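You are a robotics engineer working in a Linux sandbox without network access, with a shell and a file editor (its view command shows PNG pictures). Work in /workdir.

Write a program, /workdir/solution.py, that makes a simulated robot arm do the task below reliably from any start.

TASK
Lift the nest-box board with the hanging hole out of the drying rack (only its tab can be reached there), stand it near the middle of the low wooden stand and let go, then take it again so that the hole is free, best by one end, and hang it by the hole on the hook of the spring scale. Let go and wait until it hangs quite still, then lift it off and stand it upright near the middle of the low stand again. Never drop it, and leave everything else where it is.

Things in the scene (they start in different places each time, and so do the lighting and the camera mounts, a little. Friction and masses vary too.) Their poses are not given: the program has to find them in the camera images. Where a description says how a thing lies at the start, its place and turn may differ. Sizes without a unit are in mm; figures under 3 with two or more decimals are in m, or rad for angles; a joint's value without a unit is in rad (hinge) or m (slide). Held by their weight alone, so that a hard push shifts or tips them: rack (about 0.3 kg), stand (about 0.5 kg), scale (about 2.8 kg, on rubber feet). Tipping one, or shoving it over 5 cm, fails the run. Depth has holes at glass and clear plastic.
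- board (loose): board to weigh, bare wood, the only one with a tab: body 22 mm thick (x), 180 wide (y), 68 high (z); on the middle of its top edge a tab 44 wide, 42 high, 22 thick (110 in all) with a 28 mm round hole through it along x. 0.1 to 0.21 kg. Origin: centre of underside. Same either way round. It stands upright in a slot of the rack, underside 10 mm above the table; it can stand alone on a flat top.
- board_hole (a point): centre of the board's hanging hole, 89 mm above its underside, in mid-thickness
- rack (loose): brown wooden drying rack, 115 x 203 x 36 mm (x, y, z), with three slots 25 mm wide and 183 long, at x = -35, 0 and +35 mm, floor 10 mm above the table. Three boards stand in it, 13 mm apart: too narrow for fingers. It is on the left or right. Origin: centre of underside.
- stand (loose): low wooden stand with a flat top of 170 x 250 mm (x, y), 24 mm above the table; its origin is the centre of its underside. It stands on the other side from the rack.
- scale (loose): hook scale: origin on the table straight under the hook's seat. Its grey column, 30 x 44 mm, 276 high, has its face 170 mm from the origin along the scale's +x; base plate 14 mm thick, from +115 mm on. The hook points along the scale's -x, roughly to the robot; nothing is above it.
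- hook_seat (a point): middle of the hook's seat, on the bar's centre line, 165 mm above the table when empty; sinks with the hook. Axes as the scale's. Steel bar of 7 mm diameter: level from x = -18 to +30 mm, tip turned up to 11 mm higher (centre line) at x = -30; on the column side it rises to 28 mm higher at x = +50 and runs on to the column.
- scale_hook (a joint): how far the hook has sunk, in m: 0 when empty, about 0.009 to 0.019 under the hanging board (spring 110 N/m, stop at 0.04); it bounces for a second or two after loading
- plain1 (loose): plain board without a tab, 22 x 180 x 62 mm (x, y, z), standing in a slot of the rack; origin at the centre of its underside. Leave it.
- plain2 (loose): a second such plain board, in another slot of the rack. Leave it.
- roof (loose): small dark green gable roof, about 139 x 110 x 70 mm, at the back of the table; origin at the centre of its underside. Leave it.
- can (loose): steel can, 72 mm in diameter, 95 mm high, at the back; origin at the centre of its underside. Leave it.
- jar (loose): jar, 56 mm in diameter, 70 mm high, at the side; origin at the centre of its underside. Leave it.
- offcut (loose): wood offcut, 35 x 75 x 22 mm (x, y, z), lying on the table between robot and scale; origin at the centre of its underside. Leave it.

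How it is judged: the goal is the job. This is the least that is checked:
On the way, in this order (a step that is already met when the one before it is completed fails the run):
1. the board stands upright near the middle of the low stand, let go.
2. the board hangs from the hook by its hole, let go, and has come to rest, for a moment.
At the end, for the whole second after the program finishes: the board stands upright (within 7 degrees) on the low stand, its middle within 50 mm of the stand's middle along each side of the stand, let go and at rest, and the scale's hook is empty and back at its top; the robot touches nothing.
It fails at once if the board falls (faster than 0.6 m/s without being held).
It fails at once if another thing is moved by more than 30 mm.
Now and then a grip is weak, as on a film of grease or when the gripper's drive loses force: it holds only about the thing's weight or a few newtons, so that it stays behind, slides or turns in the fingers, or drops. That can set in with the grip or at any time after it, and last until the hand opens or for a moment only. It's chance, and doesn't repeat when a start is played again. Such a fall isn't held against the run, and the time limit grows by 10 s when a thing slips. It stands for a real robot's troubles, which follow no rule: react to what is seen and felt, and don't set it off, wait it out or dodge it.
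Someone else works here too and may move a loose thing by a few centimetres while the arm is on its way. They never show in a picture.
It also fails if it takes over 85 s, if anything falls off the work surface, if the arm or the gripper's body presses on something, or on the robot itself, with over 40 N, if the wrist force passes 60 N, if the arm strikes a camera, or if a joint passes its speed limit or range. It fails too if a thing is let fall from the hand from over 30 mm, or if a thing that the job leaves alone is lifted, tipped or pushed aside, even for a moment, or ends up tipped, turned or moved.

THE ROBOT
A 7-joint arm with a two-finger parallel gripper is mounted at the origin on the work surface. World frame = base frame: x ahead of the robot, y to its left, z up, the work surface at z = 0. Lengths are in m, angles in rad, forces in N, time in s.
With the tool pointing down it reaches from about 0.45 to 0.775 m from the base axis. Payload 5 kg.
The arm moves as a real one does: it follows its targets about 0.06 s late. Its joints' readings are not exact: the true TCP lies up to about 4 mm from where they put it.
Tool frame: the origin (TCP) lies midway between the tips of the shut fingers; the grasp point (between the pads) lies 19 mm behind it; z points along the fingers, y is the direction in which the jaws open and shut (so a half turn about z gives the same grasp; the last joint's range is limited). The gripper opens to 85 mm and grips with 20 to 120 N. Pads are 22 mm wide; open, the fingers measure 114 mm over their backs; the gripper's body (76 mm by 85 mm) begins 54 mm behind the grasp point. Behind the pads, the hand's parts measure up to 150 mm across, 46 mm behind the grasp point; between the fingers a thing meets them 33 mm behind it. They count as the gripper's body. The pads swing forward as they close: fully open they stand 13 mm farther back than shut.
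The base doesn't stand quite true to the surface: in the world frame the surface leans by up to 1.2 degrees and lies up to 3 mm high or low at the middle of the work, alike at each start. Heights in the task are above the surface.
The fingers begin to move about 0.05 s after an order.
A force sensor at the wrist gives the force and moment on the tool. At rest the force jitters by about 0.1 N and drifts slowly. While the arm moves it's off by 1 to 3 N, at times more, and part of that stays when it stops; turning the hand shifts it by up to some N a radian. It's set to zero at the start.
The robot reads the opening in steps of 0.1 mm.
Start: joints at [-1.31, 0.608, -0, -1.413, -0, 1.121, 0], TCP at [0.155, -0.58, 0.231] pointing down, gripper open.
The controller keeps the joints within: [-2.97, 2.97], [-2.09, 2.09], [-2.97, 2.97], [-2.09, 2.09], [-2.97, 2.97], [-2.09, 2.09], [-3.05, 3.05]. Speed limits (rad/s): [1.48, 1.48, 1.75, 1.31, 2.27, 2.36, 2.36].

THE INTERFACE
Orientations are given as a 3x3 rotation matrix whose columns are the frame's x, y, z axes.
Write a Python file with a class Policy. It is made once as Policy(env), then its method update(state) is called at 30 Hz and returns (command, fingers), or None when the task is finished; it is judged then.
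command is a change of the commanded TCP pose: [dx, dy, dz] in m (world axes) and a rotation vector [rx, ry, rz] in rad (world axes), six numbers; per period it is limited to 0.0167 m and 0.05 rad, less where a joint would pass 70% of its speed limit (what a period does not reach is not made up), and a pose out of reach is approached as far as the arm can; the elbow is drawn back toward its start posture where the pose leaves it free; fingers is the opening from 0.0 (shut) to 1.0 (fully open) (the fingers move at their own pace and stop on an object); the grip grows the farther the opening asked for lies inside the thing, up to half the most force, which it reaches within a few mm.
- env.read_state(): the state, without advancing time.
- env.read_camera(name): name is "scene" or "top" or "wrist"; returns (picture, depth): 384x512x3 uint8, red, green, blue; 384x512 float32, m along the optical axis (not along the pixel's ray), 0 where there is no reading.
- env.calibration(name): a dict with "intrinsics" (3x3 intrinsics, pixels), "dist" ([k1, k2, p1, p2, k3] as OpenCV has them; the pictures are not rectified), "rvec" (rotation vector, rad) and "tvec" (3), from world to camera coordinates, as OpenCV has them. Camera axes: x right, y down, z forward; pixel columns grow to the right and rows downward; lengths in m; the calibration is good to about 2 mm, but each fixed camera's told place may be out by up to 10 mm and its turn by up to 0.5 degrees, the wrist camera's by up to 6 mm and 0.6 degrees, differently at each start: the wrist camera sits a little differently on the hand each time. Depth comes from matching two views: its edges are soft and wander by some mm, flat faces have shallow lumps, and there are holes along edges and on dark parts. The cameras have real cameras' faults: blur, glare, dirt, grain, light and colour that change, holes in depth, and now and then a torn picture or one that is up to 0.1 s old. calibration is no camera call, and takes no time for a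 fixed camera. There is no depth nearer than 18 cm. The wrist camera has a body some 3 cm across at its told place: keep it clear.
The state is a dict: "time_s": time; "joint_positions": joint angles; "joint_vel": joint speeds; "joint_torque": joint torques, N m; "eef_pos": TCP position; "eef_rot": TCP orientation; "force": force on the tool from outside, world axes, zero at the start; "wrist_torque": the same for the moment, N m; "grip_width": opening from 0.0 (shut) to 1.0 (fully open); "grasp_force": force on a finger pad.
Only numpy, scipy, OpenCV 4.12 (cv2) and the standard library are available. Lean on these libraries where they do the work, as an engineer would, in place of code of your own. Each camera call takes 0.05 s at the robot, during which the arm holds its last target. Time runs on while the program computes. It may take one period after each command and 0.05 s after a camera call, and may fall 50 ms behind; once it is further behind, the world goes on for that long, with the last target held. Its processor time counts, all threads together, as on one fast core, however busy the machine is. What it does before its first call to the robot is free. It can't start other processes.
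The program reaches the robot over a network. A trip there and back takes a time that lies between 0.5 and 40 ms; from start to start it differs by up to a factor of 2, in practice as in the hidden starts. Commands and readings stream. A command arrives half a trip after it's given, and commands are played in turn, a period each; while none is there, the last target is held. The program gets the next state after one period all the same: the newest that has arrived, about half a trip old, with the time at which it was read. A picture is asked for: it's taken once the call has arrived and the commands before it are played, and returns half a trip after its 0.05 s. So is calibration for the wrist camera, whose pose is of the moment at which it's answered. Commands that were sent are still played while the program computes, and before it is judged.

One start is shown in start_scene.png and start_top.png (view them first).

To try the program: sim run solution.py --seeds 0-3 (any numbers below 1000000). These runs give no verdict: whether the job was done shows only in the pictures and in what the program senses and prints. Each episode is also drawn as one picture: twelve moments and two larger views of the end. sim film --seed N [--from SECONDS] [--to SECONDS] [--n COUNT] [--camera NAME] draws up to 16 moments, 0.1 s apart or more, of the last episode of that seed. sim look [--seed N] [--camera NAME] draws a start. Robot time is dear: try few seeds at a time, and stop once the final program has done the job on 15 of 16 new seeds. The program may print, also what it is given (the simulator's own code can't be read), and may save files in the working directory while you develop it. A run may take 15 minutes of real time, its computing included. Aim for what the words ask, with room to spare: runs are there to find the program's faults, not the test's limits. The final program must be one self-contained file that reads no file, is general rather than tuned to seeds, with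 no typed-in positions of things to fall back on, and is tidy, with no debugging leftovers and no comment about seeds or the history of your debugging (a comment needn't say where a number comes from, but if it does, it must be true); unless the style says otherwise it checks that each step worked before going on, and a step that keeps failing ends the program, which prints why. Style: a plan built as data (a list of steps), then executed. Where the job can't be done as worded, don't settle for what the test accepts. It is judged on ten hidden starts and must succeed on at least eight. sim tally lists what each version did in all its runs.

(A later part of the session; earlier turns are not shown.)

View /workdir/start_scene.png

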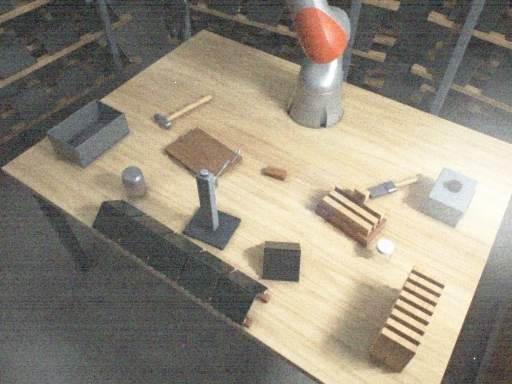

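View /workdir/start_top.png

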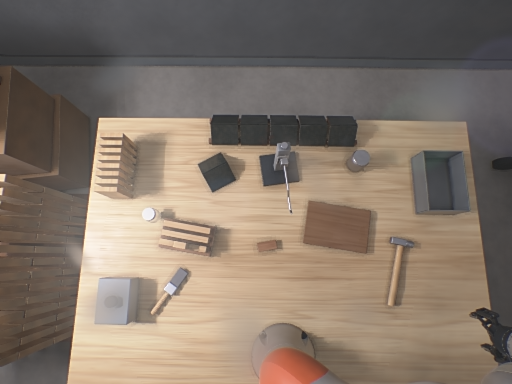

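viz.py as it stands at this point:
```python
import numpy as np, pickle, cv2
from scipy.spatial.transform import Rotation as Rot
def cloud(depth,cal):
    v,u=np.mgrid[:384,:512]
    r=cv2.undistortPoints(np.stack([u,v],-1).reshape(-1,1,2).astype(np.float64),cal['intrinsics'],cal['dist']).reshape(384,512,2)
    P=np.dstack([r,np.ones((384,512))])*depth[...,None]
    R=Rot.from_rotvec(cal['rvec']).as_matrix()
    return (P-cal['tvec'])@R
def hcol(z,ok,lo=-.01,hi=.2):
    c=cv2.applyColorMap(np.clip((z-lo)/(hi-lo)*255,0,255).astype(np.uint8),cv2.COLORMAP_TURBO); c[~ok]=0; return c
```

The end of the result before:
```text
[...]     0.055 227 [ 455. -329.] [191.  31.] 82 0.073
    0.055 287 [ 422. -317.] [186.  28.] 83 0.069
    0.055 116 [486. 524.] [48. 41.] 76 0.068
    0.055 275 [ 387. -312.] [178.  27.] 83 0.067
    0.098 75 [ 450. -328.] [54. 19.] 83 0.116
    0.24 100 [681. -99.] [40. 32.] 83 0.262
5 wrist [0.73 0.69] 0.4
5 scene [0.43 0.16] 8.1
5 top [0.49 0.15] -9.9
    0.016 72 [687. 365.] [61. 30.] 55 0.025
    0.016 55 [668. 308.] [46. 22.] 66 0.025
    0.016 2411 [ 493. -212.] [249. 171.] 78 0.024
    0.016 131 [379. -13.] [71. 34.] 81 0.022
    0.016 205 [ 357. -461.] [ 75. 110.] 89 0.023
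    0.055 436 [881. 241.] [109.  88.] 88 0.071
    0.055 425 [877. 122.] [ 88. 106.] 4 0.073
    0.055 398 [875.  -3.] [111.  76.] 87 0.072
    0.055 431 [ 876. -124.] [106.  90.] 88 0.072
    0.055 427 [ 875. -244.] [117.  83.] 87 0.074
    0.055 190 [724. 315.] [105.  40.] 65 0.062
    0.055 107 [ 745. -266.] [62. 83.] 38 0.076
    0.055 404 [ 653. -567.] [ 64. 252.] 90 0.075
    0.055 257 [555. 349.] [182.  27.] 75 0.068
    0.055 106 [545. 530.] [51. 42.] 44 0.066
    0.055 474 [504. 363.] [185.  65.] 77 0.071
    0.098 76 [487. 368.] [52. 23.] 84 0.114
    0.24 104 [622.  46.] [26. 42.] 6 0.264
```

```bash
cd /workdir; cat > c.py <<'E'
from viz import *
rows=[]
for i in range(6):
    d=pickle.load(open(f'data/s{i}.pkl','rb'))
    im,dp=d['wrist'][0]
    a=im[210:300,140:380,::-1];b=np.dstack([(dp[210:300,140:380]>0)*np.uint8(255)]*3)
    rows.append(cv2.resize(np.hstack([a,b]),None,fx=3,fy=3,interpolation=cv2.INTER_NEAREST))
    P=cloud(dp,d['wrist_cal']);m=(dp>0)&(abs(P[...,2])<.012)&(np.hypot(P[...,0]-.17,P[...,1]+.65)<.1)
    print(np.median(P[m][:,2]),[np.abs(dp-x[1])[m&(x[1]>0)].mean() for x in d['wrist']])
cv2.imwrite('v1.png',np.vstack(rows))
E
python3 c.py
```

View /workdir/v1.png

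```text
-0.007136264314868606 [np.float32(0.0), np.float32(0.0011043602), np.float32(0.0010994328)]
-0.008487834182911104 [np.float32(0.0), np.float32(0.0010906901), np.float32(0.0010863617)]
-0.007019495865343171 [np.float32(0.0), np.float32(0.0010844419), np.float32(0.0010971287)]
-0.00633947490271411 [np.float32(0.0), np.float32(0.0010798987), np.float32(0.0010752039)]
-0.0096050634346933 [np.float32(0.0), np.float32(0.0010939224), np.float32(0.001075467)]
-0.01131577649886664 [np.float32(0.0), np.float32(0.001362903), np.float32(0.0012915507)]
```

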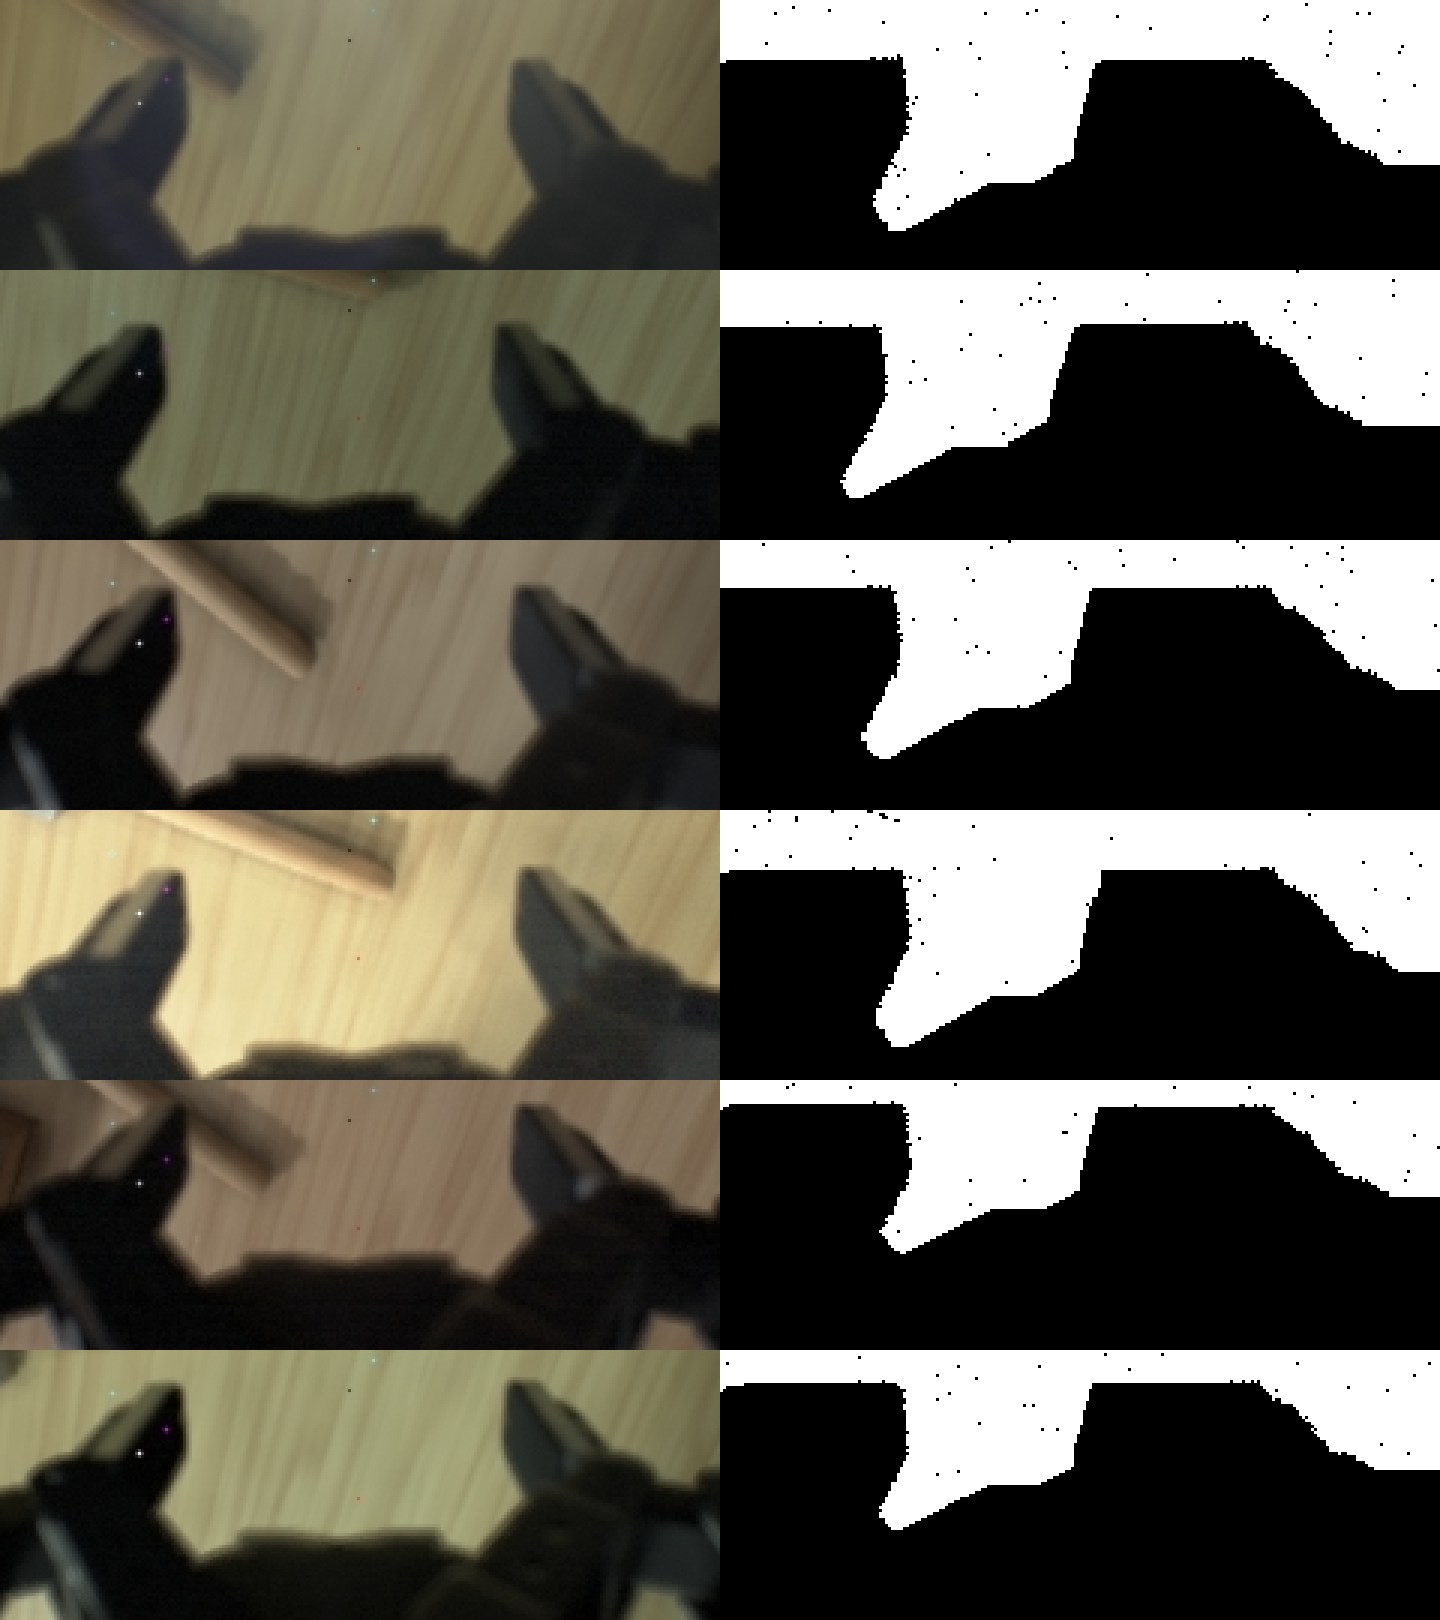

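```bash
cd /workdir; cat > base.py <<'E'
import cv2
import numpy as np
from scipy.optimize import least_squares
from scipy.spatial.transform import Rotation, Slerp
cv2.setNumThreads(1)
RATE=30.0
GRASP_BEHIND_TCP=0.019
def pose(x=0.0, y=0.0, z=0.0, yaw=0.0, pitch=0.0):
    T = np.eye(4)
    T[:3, :3] = Rotation.from_euler("ZY", [yaw, pitch]).as_matrix()
    T[:3, 3] = x, y, z
    return T
def frame(R,p):
    T=np.eye(4);T[:3,:3]=R;T[:3,3]=p;return T
inv=np.linalg.inv
def apply(T,P): return P@T[:3,:3].T+T[:3,3]
def hand_at(y,z,side,tilt=0.0):
    return pose(0,y,z,-side*np.pi/2,-tilt)@np.diag([1,-1,-1,1.])@pose(z=GRASP_BEHIND_TCP)
def arm_joints(T):
    w=apply(T,np.array([0,0,-0.2994]))-[0,0,0.36]
    D=np.linalg.norm(w)
    el=np.arccos(np.clip((D*D-.42**2-.4**2)/(2*.42*.4),-1,1))
    sh=np.arctan2(np.hypot(w[0],w[1]),w[2])-np.arctan2(.4*np.sin(el),.42+.4*np.cos(el))
    return np.array([np.arctan2(w[1],w[0]),sh,el])
def trajectory(poses,speed,blend=8):
    t=[0.]
    for a,b in zip(poses,poses[1:]):
        turn=Rotation.from_matrix(a[:3,:3].T@b[:3,:3]).magnitude()
        t.append(t[-1]+max(np.linalg.norm(b[:3,3]-a[:3,3])/speed,turn/1.1,np.max(abs(arm_joints(b)-arm_joints(a))/[.8,.8,.7]),1e-3))
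    s=np.clip(np.arange(-blend+2,np.ceil(t[-1]*RATE)+blend)/RATE,0,t[-1])
    poses=np.array(poses)
    q=Slerp(t,Rotation.from_matrix(poses[:,:3,:3]))(s).as_quat()
    q*=np.cumprod(np.r_[1,np.sign(np.sum(q[1:]*q[:-1],1))])[:,None]
    x=np.c_[np.array([np.interp(s,t,poses[:,i,3]) for i in range(3)]).T,q]
    x=np.lib.stride_tricks.sliding_window_view(x,blend,axis=0).mean(-1)
    return [frame(R,p) for R,p in zip(Rotation.from_quat(x[:,3:]).as_matrix(),x[:,:3])]
E
cat base.py > explore.py; cat >> explore.py <<'E'
import pickle,os
def cloud(depth,cal):
    v,u=np.mgrid[:384,:512]
    r=cv2.undistortPoints(np.stack([u,v],-1).reshape(-1,1,2).astype(np.float64),cal['intrinsics'],cal['dist']).reshape(384,512,2)
    P=np.dstack([r,np.ones((384,512))])*depth[...,None]
    return (P-cal['tvec'])@Rotation.from_rotvec(cal['rvec']).as_matrix()
def fitplane(P):
    A=np.c_[P[:,:2],np.ones(len(P))]; c=np.array([0,0,np.median(P[:,2])])
    for tol in (.02,.01,.006,.004,.004):
        k=abs(A@c-P[:,2])<tol; c=np.linalg.lstsq(A[k],P[k,2],rcond=None)[0]
    return c
class Policy:
    def __init__(s,env):
        s.env=env;s.st=env.read_state();s.f=1.;s.cmd=s.T();s.g=s.run();s.log=[];s.views={}
    def T(s): return frame(s.st['eef_rot'],s.st['eef_pos'])
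    def update(s,st):
        s.st=st;s.log.append((st,s.cmd.copy(),s.f));return next(s.g,None)
    def send(s,T):
        d=np.r_[T[:3,3]-s.cmd[:3,3],Rotation.from_matrix(T[:3,:3]@s.cmd[:3,:3].T).as_rotvec()];s.cmd=T;return d,s.f
    def wait(s,t):
        for _ in range(int(t*30)):yield s.send(s.cmd)
    def move(s,ps,speed=.4,guard=None):
        f0=s.st['force']
        for T in trajectory([s.cmd]+ps,speed):
            yield s.send(T)
            if guard and (s.st['force']-f0)[2]>guard: print('touch');break
        yield from s.wait(.3)
        print(round(s.st['time_s'],2),'err',((s.st['eef_pos']-s.cmd[:3,3])*1e3).round(1),np.degrees(Rotation.from_matrix(s.st['eef_rot']@s.cmd[:3,:3].T).magnitude()).round(2),s.st['joint_positions'].round(2),s.st['force'].round(1),s.st['wrist_torque'].round(3))
    def snap(s,n):
        s.views[n]=dict(state=s.st,wrist=[s.env.read_camera('wrist') for _ in range(2)],wrist_cal=s.env.calibration('wrist'),scene=[s.env.read_camera('scene')],scene_cal=s.env.calibration('scene'),top=[s.env.read_camera('top')],top_cal=s.env.calibration('top'))
    def arc(s,goal,z=.3,r=.46):
        a=s.cmd;t0,t1=[np.arctan2(T[1,3],T[0,3]) for T in(a,goal)]
        sl=Slerp([0,1],Rotation.from_matrix([(pose(yaw=-t)@T)[:3,:3] for t,T in((t0,a),(t1,goal))]))
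        return [pose(yaw=t0+(t1-t0)*k)@frame(sl(k).as_matrix(),[r,0,z]) for k in np.linspace(.2,.8,7)]+[goal]
    def run(s):
        s.snap('start');v=s.views['start'];dp=v['top'][0][1];P=cloud(dp,v['top_cal'])
        ok=(dp>0)&(P[...,0]>.3)&(P[...,0]<.85)&(abs(P[...,1])<.5)
        c=fitplane(P[ok][::9]);h=P[...,2]-P[...,:2]@c[:2]-c[2]
        L=frame(Rotation.from_rotvec([.004,-.011,0]).as_matrix(),[0,0,0])
        def rects(lo,hi):
            m=cv2.morphologyEx((ok&(h>lo)&(h<hi)).astype(np.uint8),cv2.MORPH_OPEN,np.ones((2,2)));n,l=cv2.connectedComponents(m);o=[]
            for k in range(1,n):
                p=P[l==k][:,:2]
                if len(p)>25:
                    e=np.linalg.eigh(np.cov(p.T))[1][:,0];o.append((len(p),p.mean(0),np.arctan(e[1]/e[0])))
            return o
        def at(p,yaw,z):return frame(L[:3,:3],[*p,z])@pose(yaw=yaw)
        _,p,y=max(rects(.016,.034),key=lambda r:r[0]);stand=at(p,y,.024)
        _,col,_=max(rects(.24,.3),key=lambda r:r[0])
        _,p,y=[r for r in rects(.1,.13) if np.linalg.norm(r[1]-col)>.15 and r[1][0]<.68][0];board=at(p,y,.01)
        Q=cloud(np.ones_like(dp),v['top_cal']);o=cloud(0*dp,v['top_cal']);Q=o+(Q-o)*((.185+c@[.55,0,1]-o[...,2])/(Q-o)[...,2])[...,None]
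        q=col-Q[(dp==0)|(h>.12)][:,:2];d=np.linalg.norm(q,axis=1);a=np.arctan2(q[:,1],q[:,0]);yaw=np.median(a[(d>.07)&(d<.21)&(abs(a)<.7)])
        seat=at(col,yaw,.165)@pose(-.185);print(stand[:3,3],board[:3,3],seat[:3,3],yaw)
        side=np.sign(stand[1,3])
        yield from s.move(s.arc(board@pose(y=side*.05,z=.11)@hand_at(0,.09,side)));s.snap('rack')
        v=s.views['rack'];dp=v['wrist'][0][1];P=cloud(dp,v['wrist_cal']);b=apply(inv(board),P)
        m=(dp>0)&(abs(b[...,0])<.04)&(abs(b[...,1])<.06)&(b[...,2]>.095);print(b[m].mean(0));board=board@pose(*b[m].mean(0)[:2],np.median(b[m][:,2])-.11)
        g=hand_at(0,.09,side)
        yield from s.move([board@pose(z=.06)@g,board@g],.15);s.snap('pre')
        s.f=0.
        yield from s.wait(1.2)
        yield from s.move([board@pose(z=.08)@g],.1);s.snap('lifted')
        yield from s.move([board@pose(z=.18)@g]+s.arc(stand@pose(z=.14)@g));s.snap('stand')
        yield from s.move([stand@pose(z=.015)@g],.15)
        yield from s.move([stand@pose(z=-.012)@g],.015,4)
        board=s.cmd@inv(g);s.f=1.
        yield from s.wait(.8)
        e=hand_at(side*.072,.052,side,np.radians(30))
        yield from s.move([board@pose(z=.07)@g,board@e@pose(z=-.12)],.25);s.snap('board')
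        yield from s.move([board@e],.15);s.snap('pre2');s.f=0.
        yield from s.wait(1.2);s.snap('grip2')
        yield from s.move([board@pose(z=.18)@e,seat@pose(-.07,0,.05)@e],.25);s.snap('scale')
        yield from s.move([board@pose(z=.18)@e,board@pose(z=.002)@e],.2)
        pickle.dump((s.views,s.log,dict(seat=seat,board=board,stand=stand,side=side)),open(f'data/e{len(os.listdir("data"))}.pkl','wb'))
E
sim run explore.py --seeds 2,0; ls data pics
```

```text
seed 2: ran (28.57 s, 0.24 s of it while the program computed)
  peaks (forces smoothed over 0.04 s; joint_speed as a share of its limit): {'wrist_N': 38.4, 'joint_speed': 0.69}; upsets: ['stand was moved 19 mm at 12.7 s']
  printed:
    [ 0.60731277 -0.24592182  0.024     ] [0.55175362 0.29757185 0.01      ] [0.50004532 0.00163672 0.1630262 ] -0.0749845140912173
    3.75 err [-0.  0. -0.] 0.0 [ 0.14  0.67  0.45 -1.49 -0.32  1.04 -0.68] [-1.2  0.7  0.5] [-0.011  0.004  0.001]
    [-0.00390112 -0.00518786  0.10883946]
    5.53 err [-0. -0. -0.] 0.0 [ 0.34  0.85  0.23 -1.44 -0.23  0.86 -0.68] [-1.3  0.9  0.3] [-0.016  0.004  0.008]
    8.47 err [-0. -0. -0.] 0.0 [ 0.43  0.73  0.1  -1.42 -0.08  0.99 -0.78] [-1.   0.8 -1.3] [-0.029  0.01   0.001]
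    11.79 err [-0.  -0.  -0.1] 0.01 [-0.34  0.72 -0.09 -1.21  0.07  1.2  -1.8 ] [-1.   1.1 -1.2] [-0.018  0.007  0.013]
    13.57 err [-0.   0.  -0.1] 0.01 [-0.36  0.87 -0.05 -1.3   0.05  0.97 -1.79] [-1.1  0.7 -1. ] [-0.018  0.     0.004]
    touch
    15.21 err [ 0.4 -0.2  1.3] 0.06 [-0.38  0.89 -0.02 -1.3   0.03  0.94 -1.78] [-8.9  3.8 37.1] [0.98  1.835 0.019]
    17.51 err [ 0.  0. -0.] 0.01 [-0.83  1.11  0.19 -0.81  0.29  1.5  -2.15] [-0.9  0.6  0. ] [-0.548  0.119 -0.005]
    19.26 err [-0.   0.1  0. ] 0.01 [-0.78  1.17  0.21 -0.98  0.29  1.26 -2.17] [-1.4  0.5  0.2] [-0.545  0.112 -0.007]
    23.85 err [ 0.  0. -0.] 0.02 [-0.73  0.37  0.32 -1.89  0.43  1.12 -2.15] [-1.2  0.2 -1. ] [-0.767  0.056 -0.009]
    27.2 err [ 0.   0.  -0.1] 0.02 [-0.77  1.16  0.2  -0.98  0.3   1.26 -2.17] [-1.5  0.4 -1.1] [-0.755  0.148 -0.013]
seed 0: ran (26.74 s, 0.08 s of it while the program computed)
  peaks (forces smoothed over 0.04 s; joint_speed as a share of its limit): {'wrist_N': 37.54, 'joint_speed': 0.65}
  printed:
    [0.46087111 0.24017351 0.024     ] [ 0.49575386 -0.24392315  0.01      ] [ 0.46664611 -0.01200085  0.16295802] 0.009621093714177707
    2.6 err [-0.  0. -0.] 0.0 [-0.55  0.48  0.19 -1.75 -0.1   0.91  0.82] [-0.7  0.1 -0.2] [-0.01   0.043  0.007]
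    [-0.00240174 -0.03298827  0.10835739]
    4.61 err [-0.  0. -0.] 0.0 [-0.56  0.77  0.09 -1.59 -0.07  0.78  0.69] [-1.   0.2 -0.2] [-0.006  0.044  0.005]
    7.58 err [-0.  0. -0.] 0.0 [-0.53  0.64  0.04 -1.56 -0.02  0.93  0.65] [-0.3 -0.  -1.3] [0.    0.034 0.004]
    10.29 err [-0.  -0.  -0.1] 0.01 [ 0.34  0.43  0.18 -1.7  -0.09  1.01  2.15] [ 0.9 -0.3 -1. ] [-0.009 -0.012 -0.006]
    12.1 err [-0. -0. -0.] 0.0 [ 0.41  0.62  0.09 -1.78 -0.08  0.74  2.15] [ 0.9 -0.4 -1.4] [-0.019 -0.008 -0.005]
    touch
    13.63 err [0.3 0.2 0.8] 0.03 [ 0.44  0.65  0.05 -1.78 -0.05  0.7   2.12] [-5.4 -2.5 36.7] [-1.262  1.508  0.028]
    16.17 err [-0.  0. -0.] 0.0 [ 0.89  0.93 -0.11 -1.13 -0.26  1.47  2.49] [ 0.7 -0.4 -1.3] [ 0.555 -0.016  0.006]
    17.94 err [-0. -0. -0.] 0.0 [ 0.86  1.   -0.15 -1.32 -0.26  1.21  2.5 ] [ 0.5 -0.5 -1.3] [ 0.548 -0.006  0.013]
    22.26 err [-0.  0. -0.] 0.0 [ 0.7   0.32 -0.27 -1.94 -0.43  1.14  2.23] [ 0.8 -0.4 -2.5] [0.74  0.015 0.017]
    25.4 err [-0.  0. -0.] 0.0 [ 0.86  1.   -0.15 -1.32 -0.25  1.21  2.49] [ 0.7 -0.8 -2.5] [0.743 0.004 0.017]
seed 0 drawn, picture: /workdir/pics/film_8_0.png
seed 2 drawn, picture: /workdir/pics/film_8_2.png
2 run
data:
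e6.pkl
e7.pkl
s0.pkl
s1.pkl
s2.pkl
s3.pkl
s4.pkl
s5.pkl

pics:
film_8_0.png
film_8_2.png
```

View /workdir/pics/film_8_0.png

```bash
cd /workdir; cat > d.py <<'E'
from viz import *
import sys
for k,f in enumerate(('e6','e7')):
    V,log,info=pickle.load(open(f'data/{f}.pkl','rb'));print(info['side'])
    o=[]
    for n in ('rack','pre','lifted','stand','board','pre2','grip2','scale'):
        im,dp=V[n]['wrist'][1];P=cloud(dp,V[n]['wrist_cal'])
        o.append(np.hstack([im[...,::-1],hcol(P[...,2],dp>0,-.02,.22)]))
    cv2.imwrite(f'v{k+1}.png',np.hstack([np.vstack(o[:4]),np.vstack(o[4:])]))
    for st,c,fi in log:
        if 5.5<st['time_s']<7.4 and k==0 : print(round(st['time_s'],2),fi,round(st['grip_width']*85,1),round(st['grasp_force'],1),st['force'].round(1),st['wrist_torque'].round(3))
E
python3 d.py
```

View /workdir/v1.png

View /workdir/v2.png

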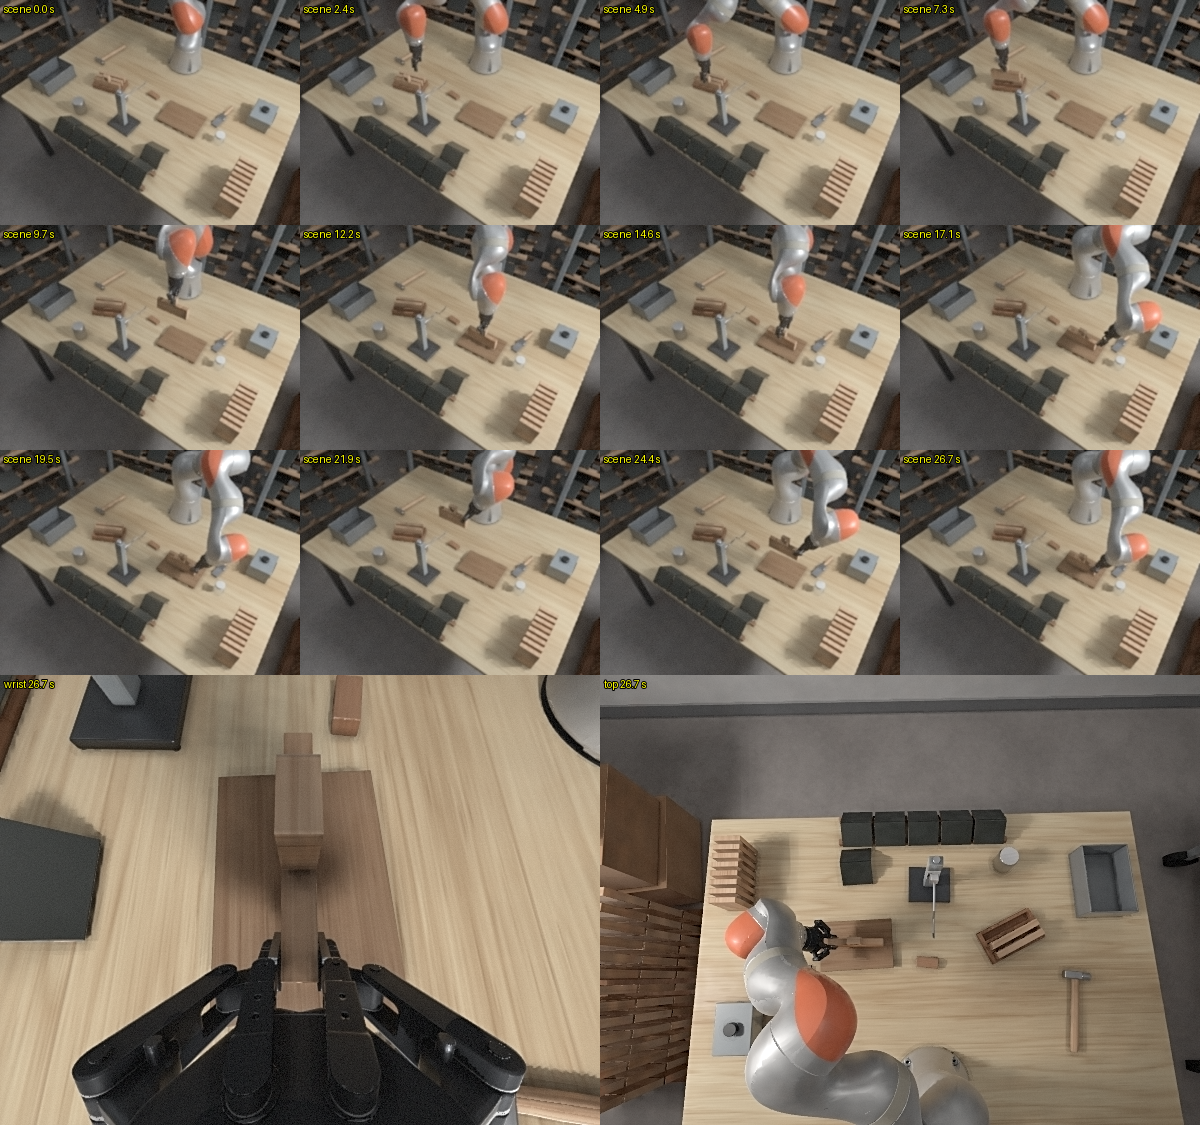

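```text
-1.0
5.53 1.0 85.0 0.0 [-1.3  0.9  0.3] [-0.016  0.004  0.008]
5.94 0.0 85.0 0.0 [-1.4  1.1  0.3] [-0.023 -0.007  0.017]
5.97 0.0 85.0 0.0 [-1.2  0.7  0.3] [-0.026  0.009 -0.001]
6.01 0.0 83.6 0.0 [-1.3  0.9  0.3] [-0.015  0.006  0.005]
6.04 0.0 79.5 0.0 [-0.9  1.   0.1] [-0.013  0.004 -0.001]
6.08 0.0 75.1 0.0 [-1.1  0.7  0.4] [-0.012  0.006  0.008]
6.11 0.0 70.6 0.0 [-1.3  0.8  0.2] [-0.017 -0.001 -0.004]
6.14 0.0 65.9 0.0 [-1.4  0.9  0.2] [-0.025 -0.001  0.012]
6.17 0.0 61.3 0.0 [-1.3  0.9  0.5] [-0.019 -0.     0.007]
6.21 0.0 56.3 0.0 [-1.2  0.8  0.3] [-0.016  0.007  0.005]
6.24 0.0 51.4 0.0 [-1.3  0.9  0.2] [-0.015 -0.003  0.01 ]
6.28 0.0 46.3 0.0 [-1.2  1.   0.2] [-0.015  0.003  0.006]
6.31 0.0 41.2 0.0 [-1.4  1.1  0.1] [-0.014  0.002  0.006]
6.34 0.0 36.0 0.0 [-1.3  0.8  0.2] [-0.018  0.001  0.004]
6.38 0.0 30.8 0.0 [-1.2  1.   0.3] [-0.02   0.001  0.006]
6.41 0.0 25.4 0.0 [-1.3  0.7  0.1] [-0.025  0.     0.012]
6.44 0.0 21.2 58.2 [-2.1 -0.2  4. ] [-0.222  0.087 -0.046]
6.47 0.0 21.2 58.3 [-1.5  0.7  0.9] [-0.077  0.043 -0.022]
6.51 0.0 21.2 58.3 [-1.6  0.8  1.5] [-0.077  0.031 -0.032]
6.54 0.0 21.2 58.3 [-1.3  0.7  1.3] [-0.071  0.027 -0.032]
6.58 0.0 21.2 58.3 [-1.4  0.5  1. ] [-0.081  0.018 -0.031]
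6.61 0.0 21.2 58.3 [-1.3  0.6  1. ] [-0.072  0.022 -0.031]
6.64 0.0 21.2 58.3 [-1.4  0.7  1.4] [-0.079  0.009 -0.031]
6.67 0.0 21.2 58.3 [-1.4  0.8  1.1] [-0.075  0.019 -0.033]
6.71 0.0 21.2 58.3 [-1.3  0.5  1.1] [-0.09   0.016 -0.036]
6.74 0.0 21.2 58.3 [-1.5  0.6  1.2] [-0.086  0.009 -0.032]
6.78 0.0 21.2 58.3 [-1.5  0.7  1. ] [-0.09   0.007 -0.027]
6.81 0.0 21.2 58.3 [-1.3  0.3  1.1] [-0.101  0.009 -0.026]
6.84 0.0 21.2 58.3 [-1.4  0.8  1.1] [-0.099  0.008 -0.025]
6.88 0.0 21.2 58.3 [-1.4  0.4  1.1] [-0.101  0.006 -0.035]
6.91 0.0 21.2 58.3 [-1.3  0.6  0.9] [-0.103 -0.004 -0.033]
6.94 0.0 21.2 58.3 [-1.4  0.7  1. ] [-0.1    0.003 -0.021]
6.97 0.0 21.2 58.3 [-1.4  0.5  0.9] [-0.096 -0.006 -0.028]
7.01 0.0 21.2 58.4 [-1.2  0.6  0.9] [-0.112 -0.008 -0.026]
7.04 0.0 21.2 58.4 [-1.3  0.2  0.7] [-0.109 -0.    -0.03 ]
7.08 0.0 21.2 58.4 [-1.1  0.7  0.9] [-0.116 -0.    -0.021]
7.11 0.0 21.2 58.4 [-1.3  0.5  0.9] [-0.116 -0.01  -0.018]
7.14 0.0 21.2 58.4 [-1.1  0.6  0.9] [-0.114 -0.005 -0.02 ]
7.17 0.0 21.2 58.4 [-1.   1.1 -1. ] [-0.044 -0.009  0.009]
7.21 0.0 21.2 58.4 [-1.2  0.8 -1.5] [-0.025 -0.001  0.001]
7.24 0.0 21.2 58.4 [-1.3  0.5 -1.6] [-0.019  0.003  0.004]
7.28 0.0 21.2 58.4 [-1.2  0.3 -1.1] [-0.019  0.005  0.002]
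7.31 0.0 21.2 58.5 [-1.2  0.8 -1.7] [-0.023  0.006  0.002]
7.34 0.0 21.2 58.5 [-2.   1.1 -2.4] [-0.021  0.012  0.009]
7.38 0.0 21.2 58.5 [-1.3  1.2 -1.9] [-0.023  0.011  0.005]
1.0
```

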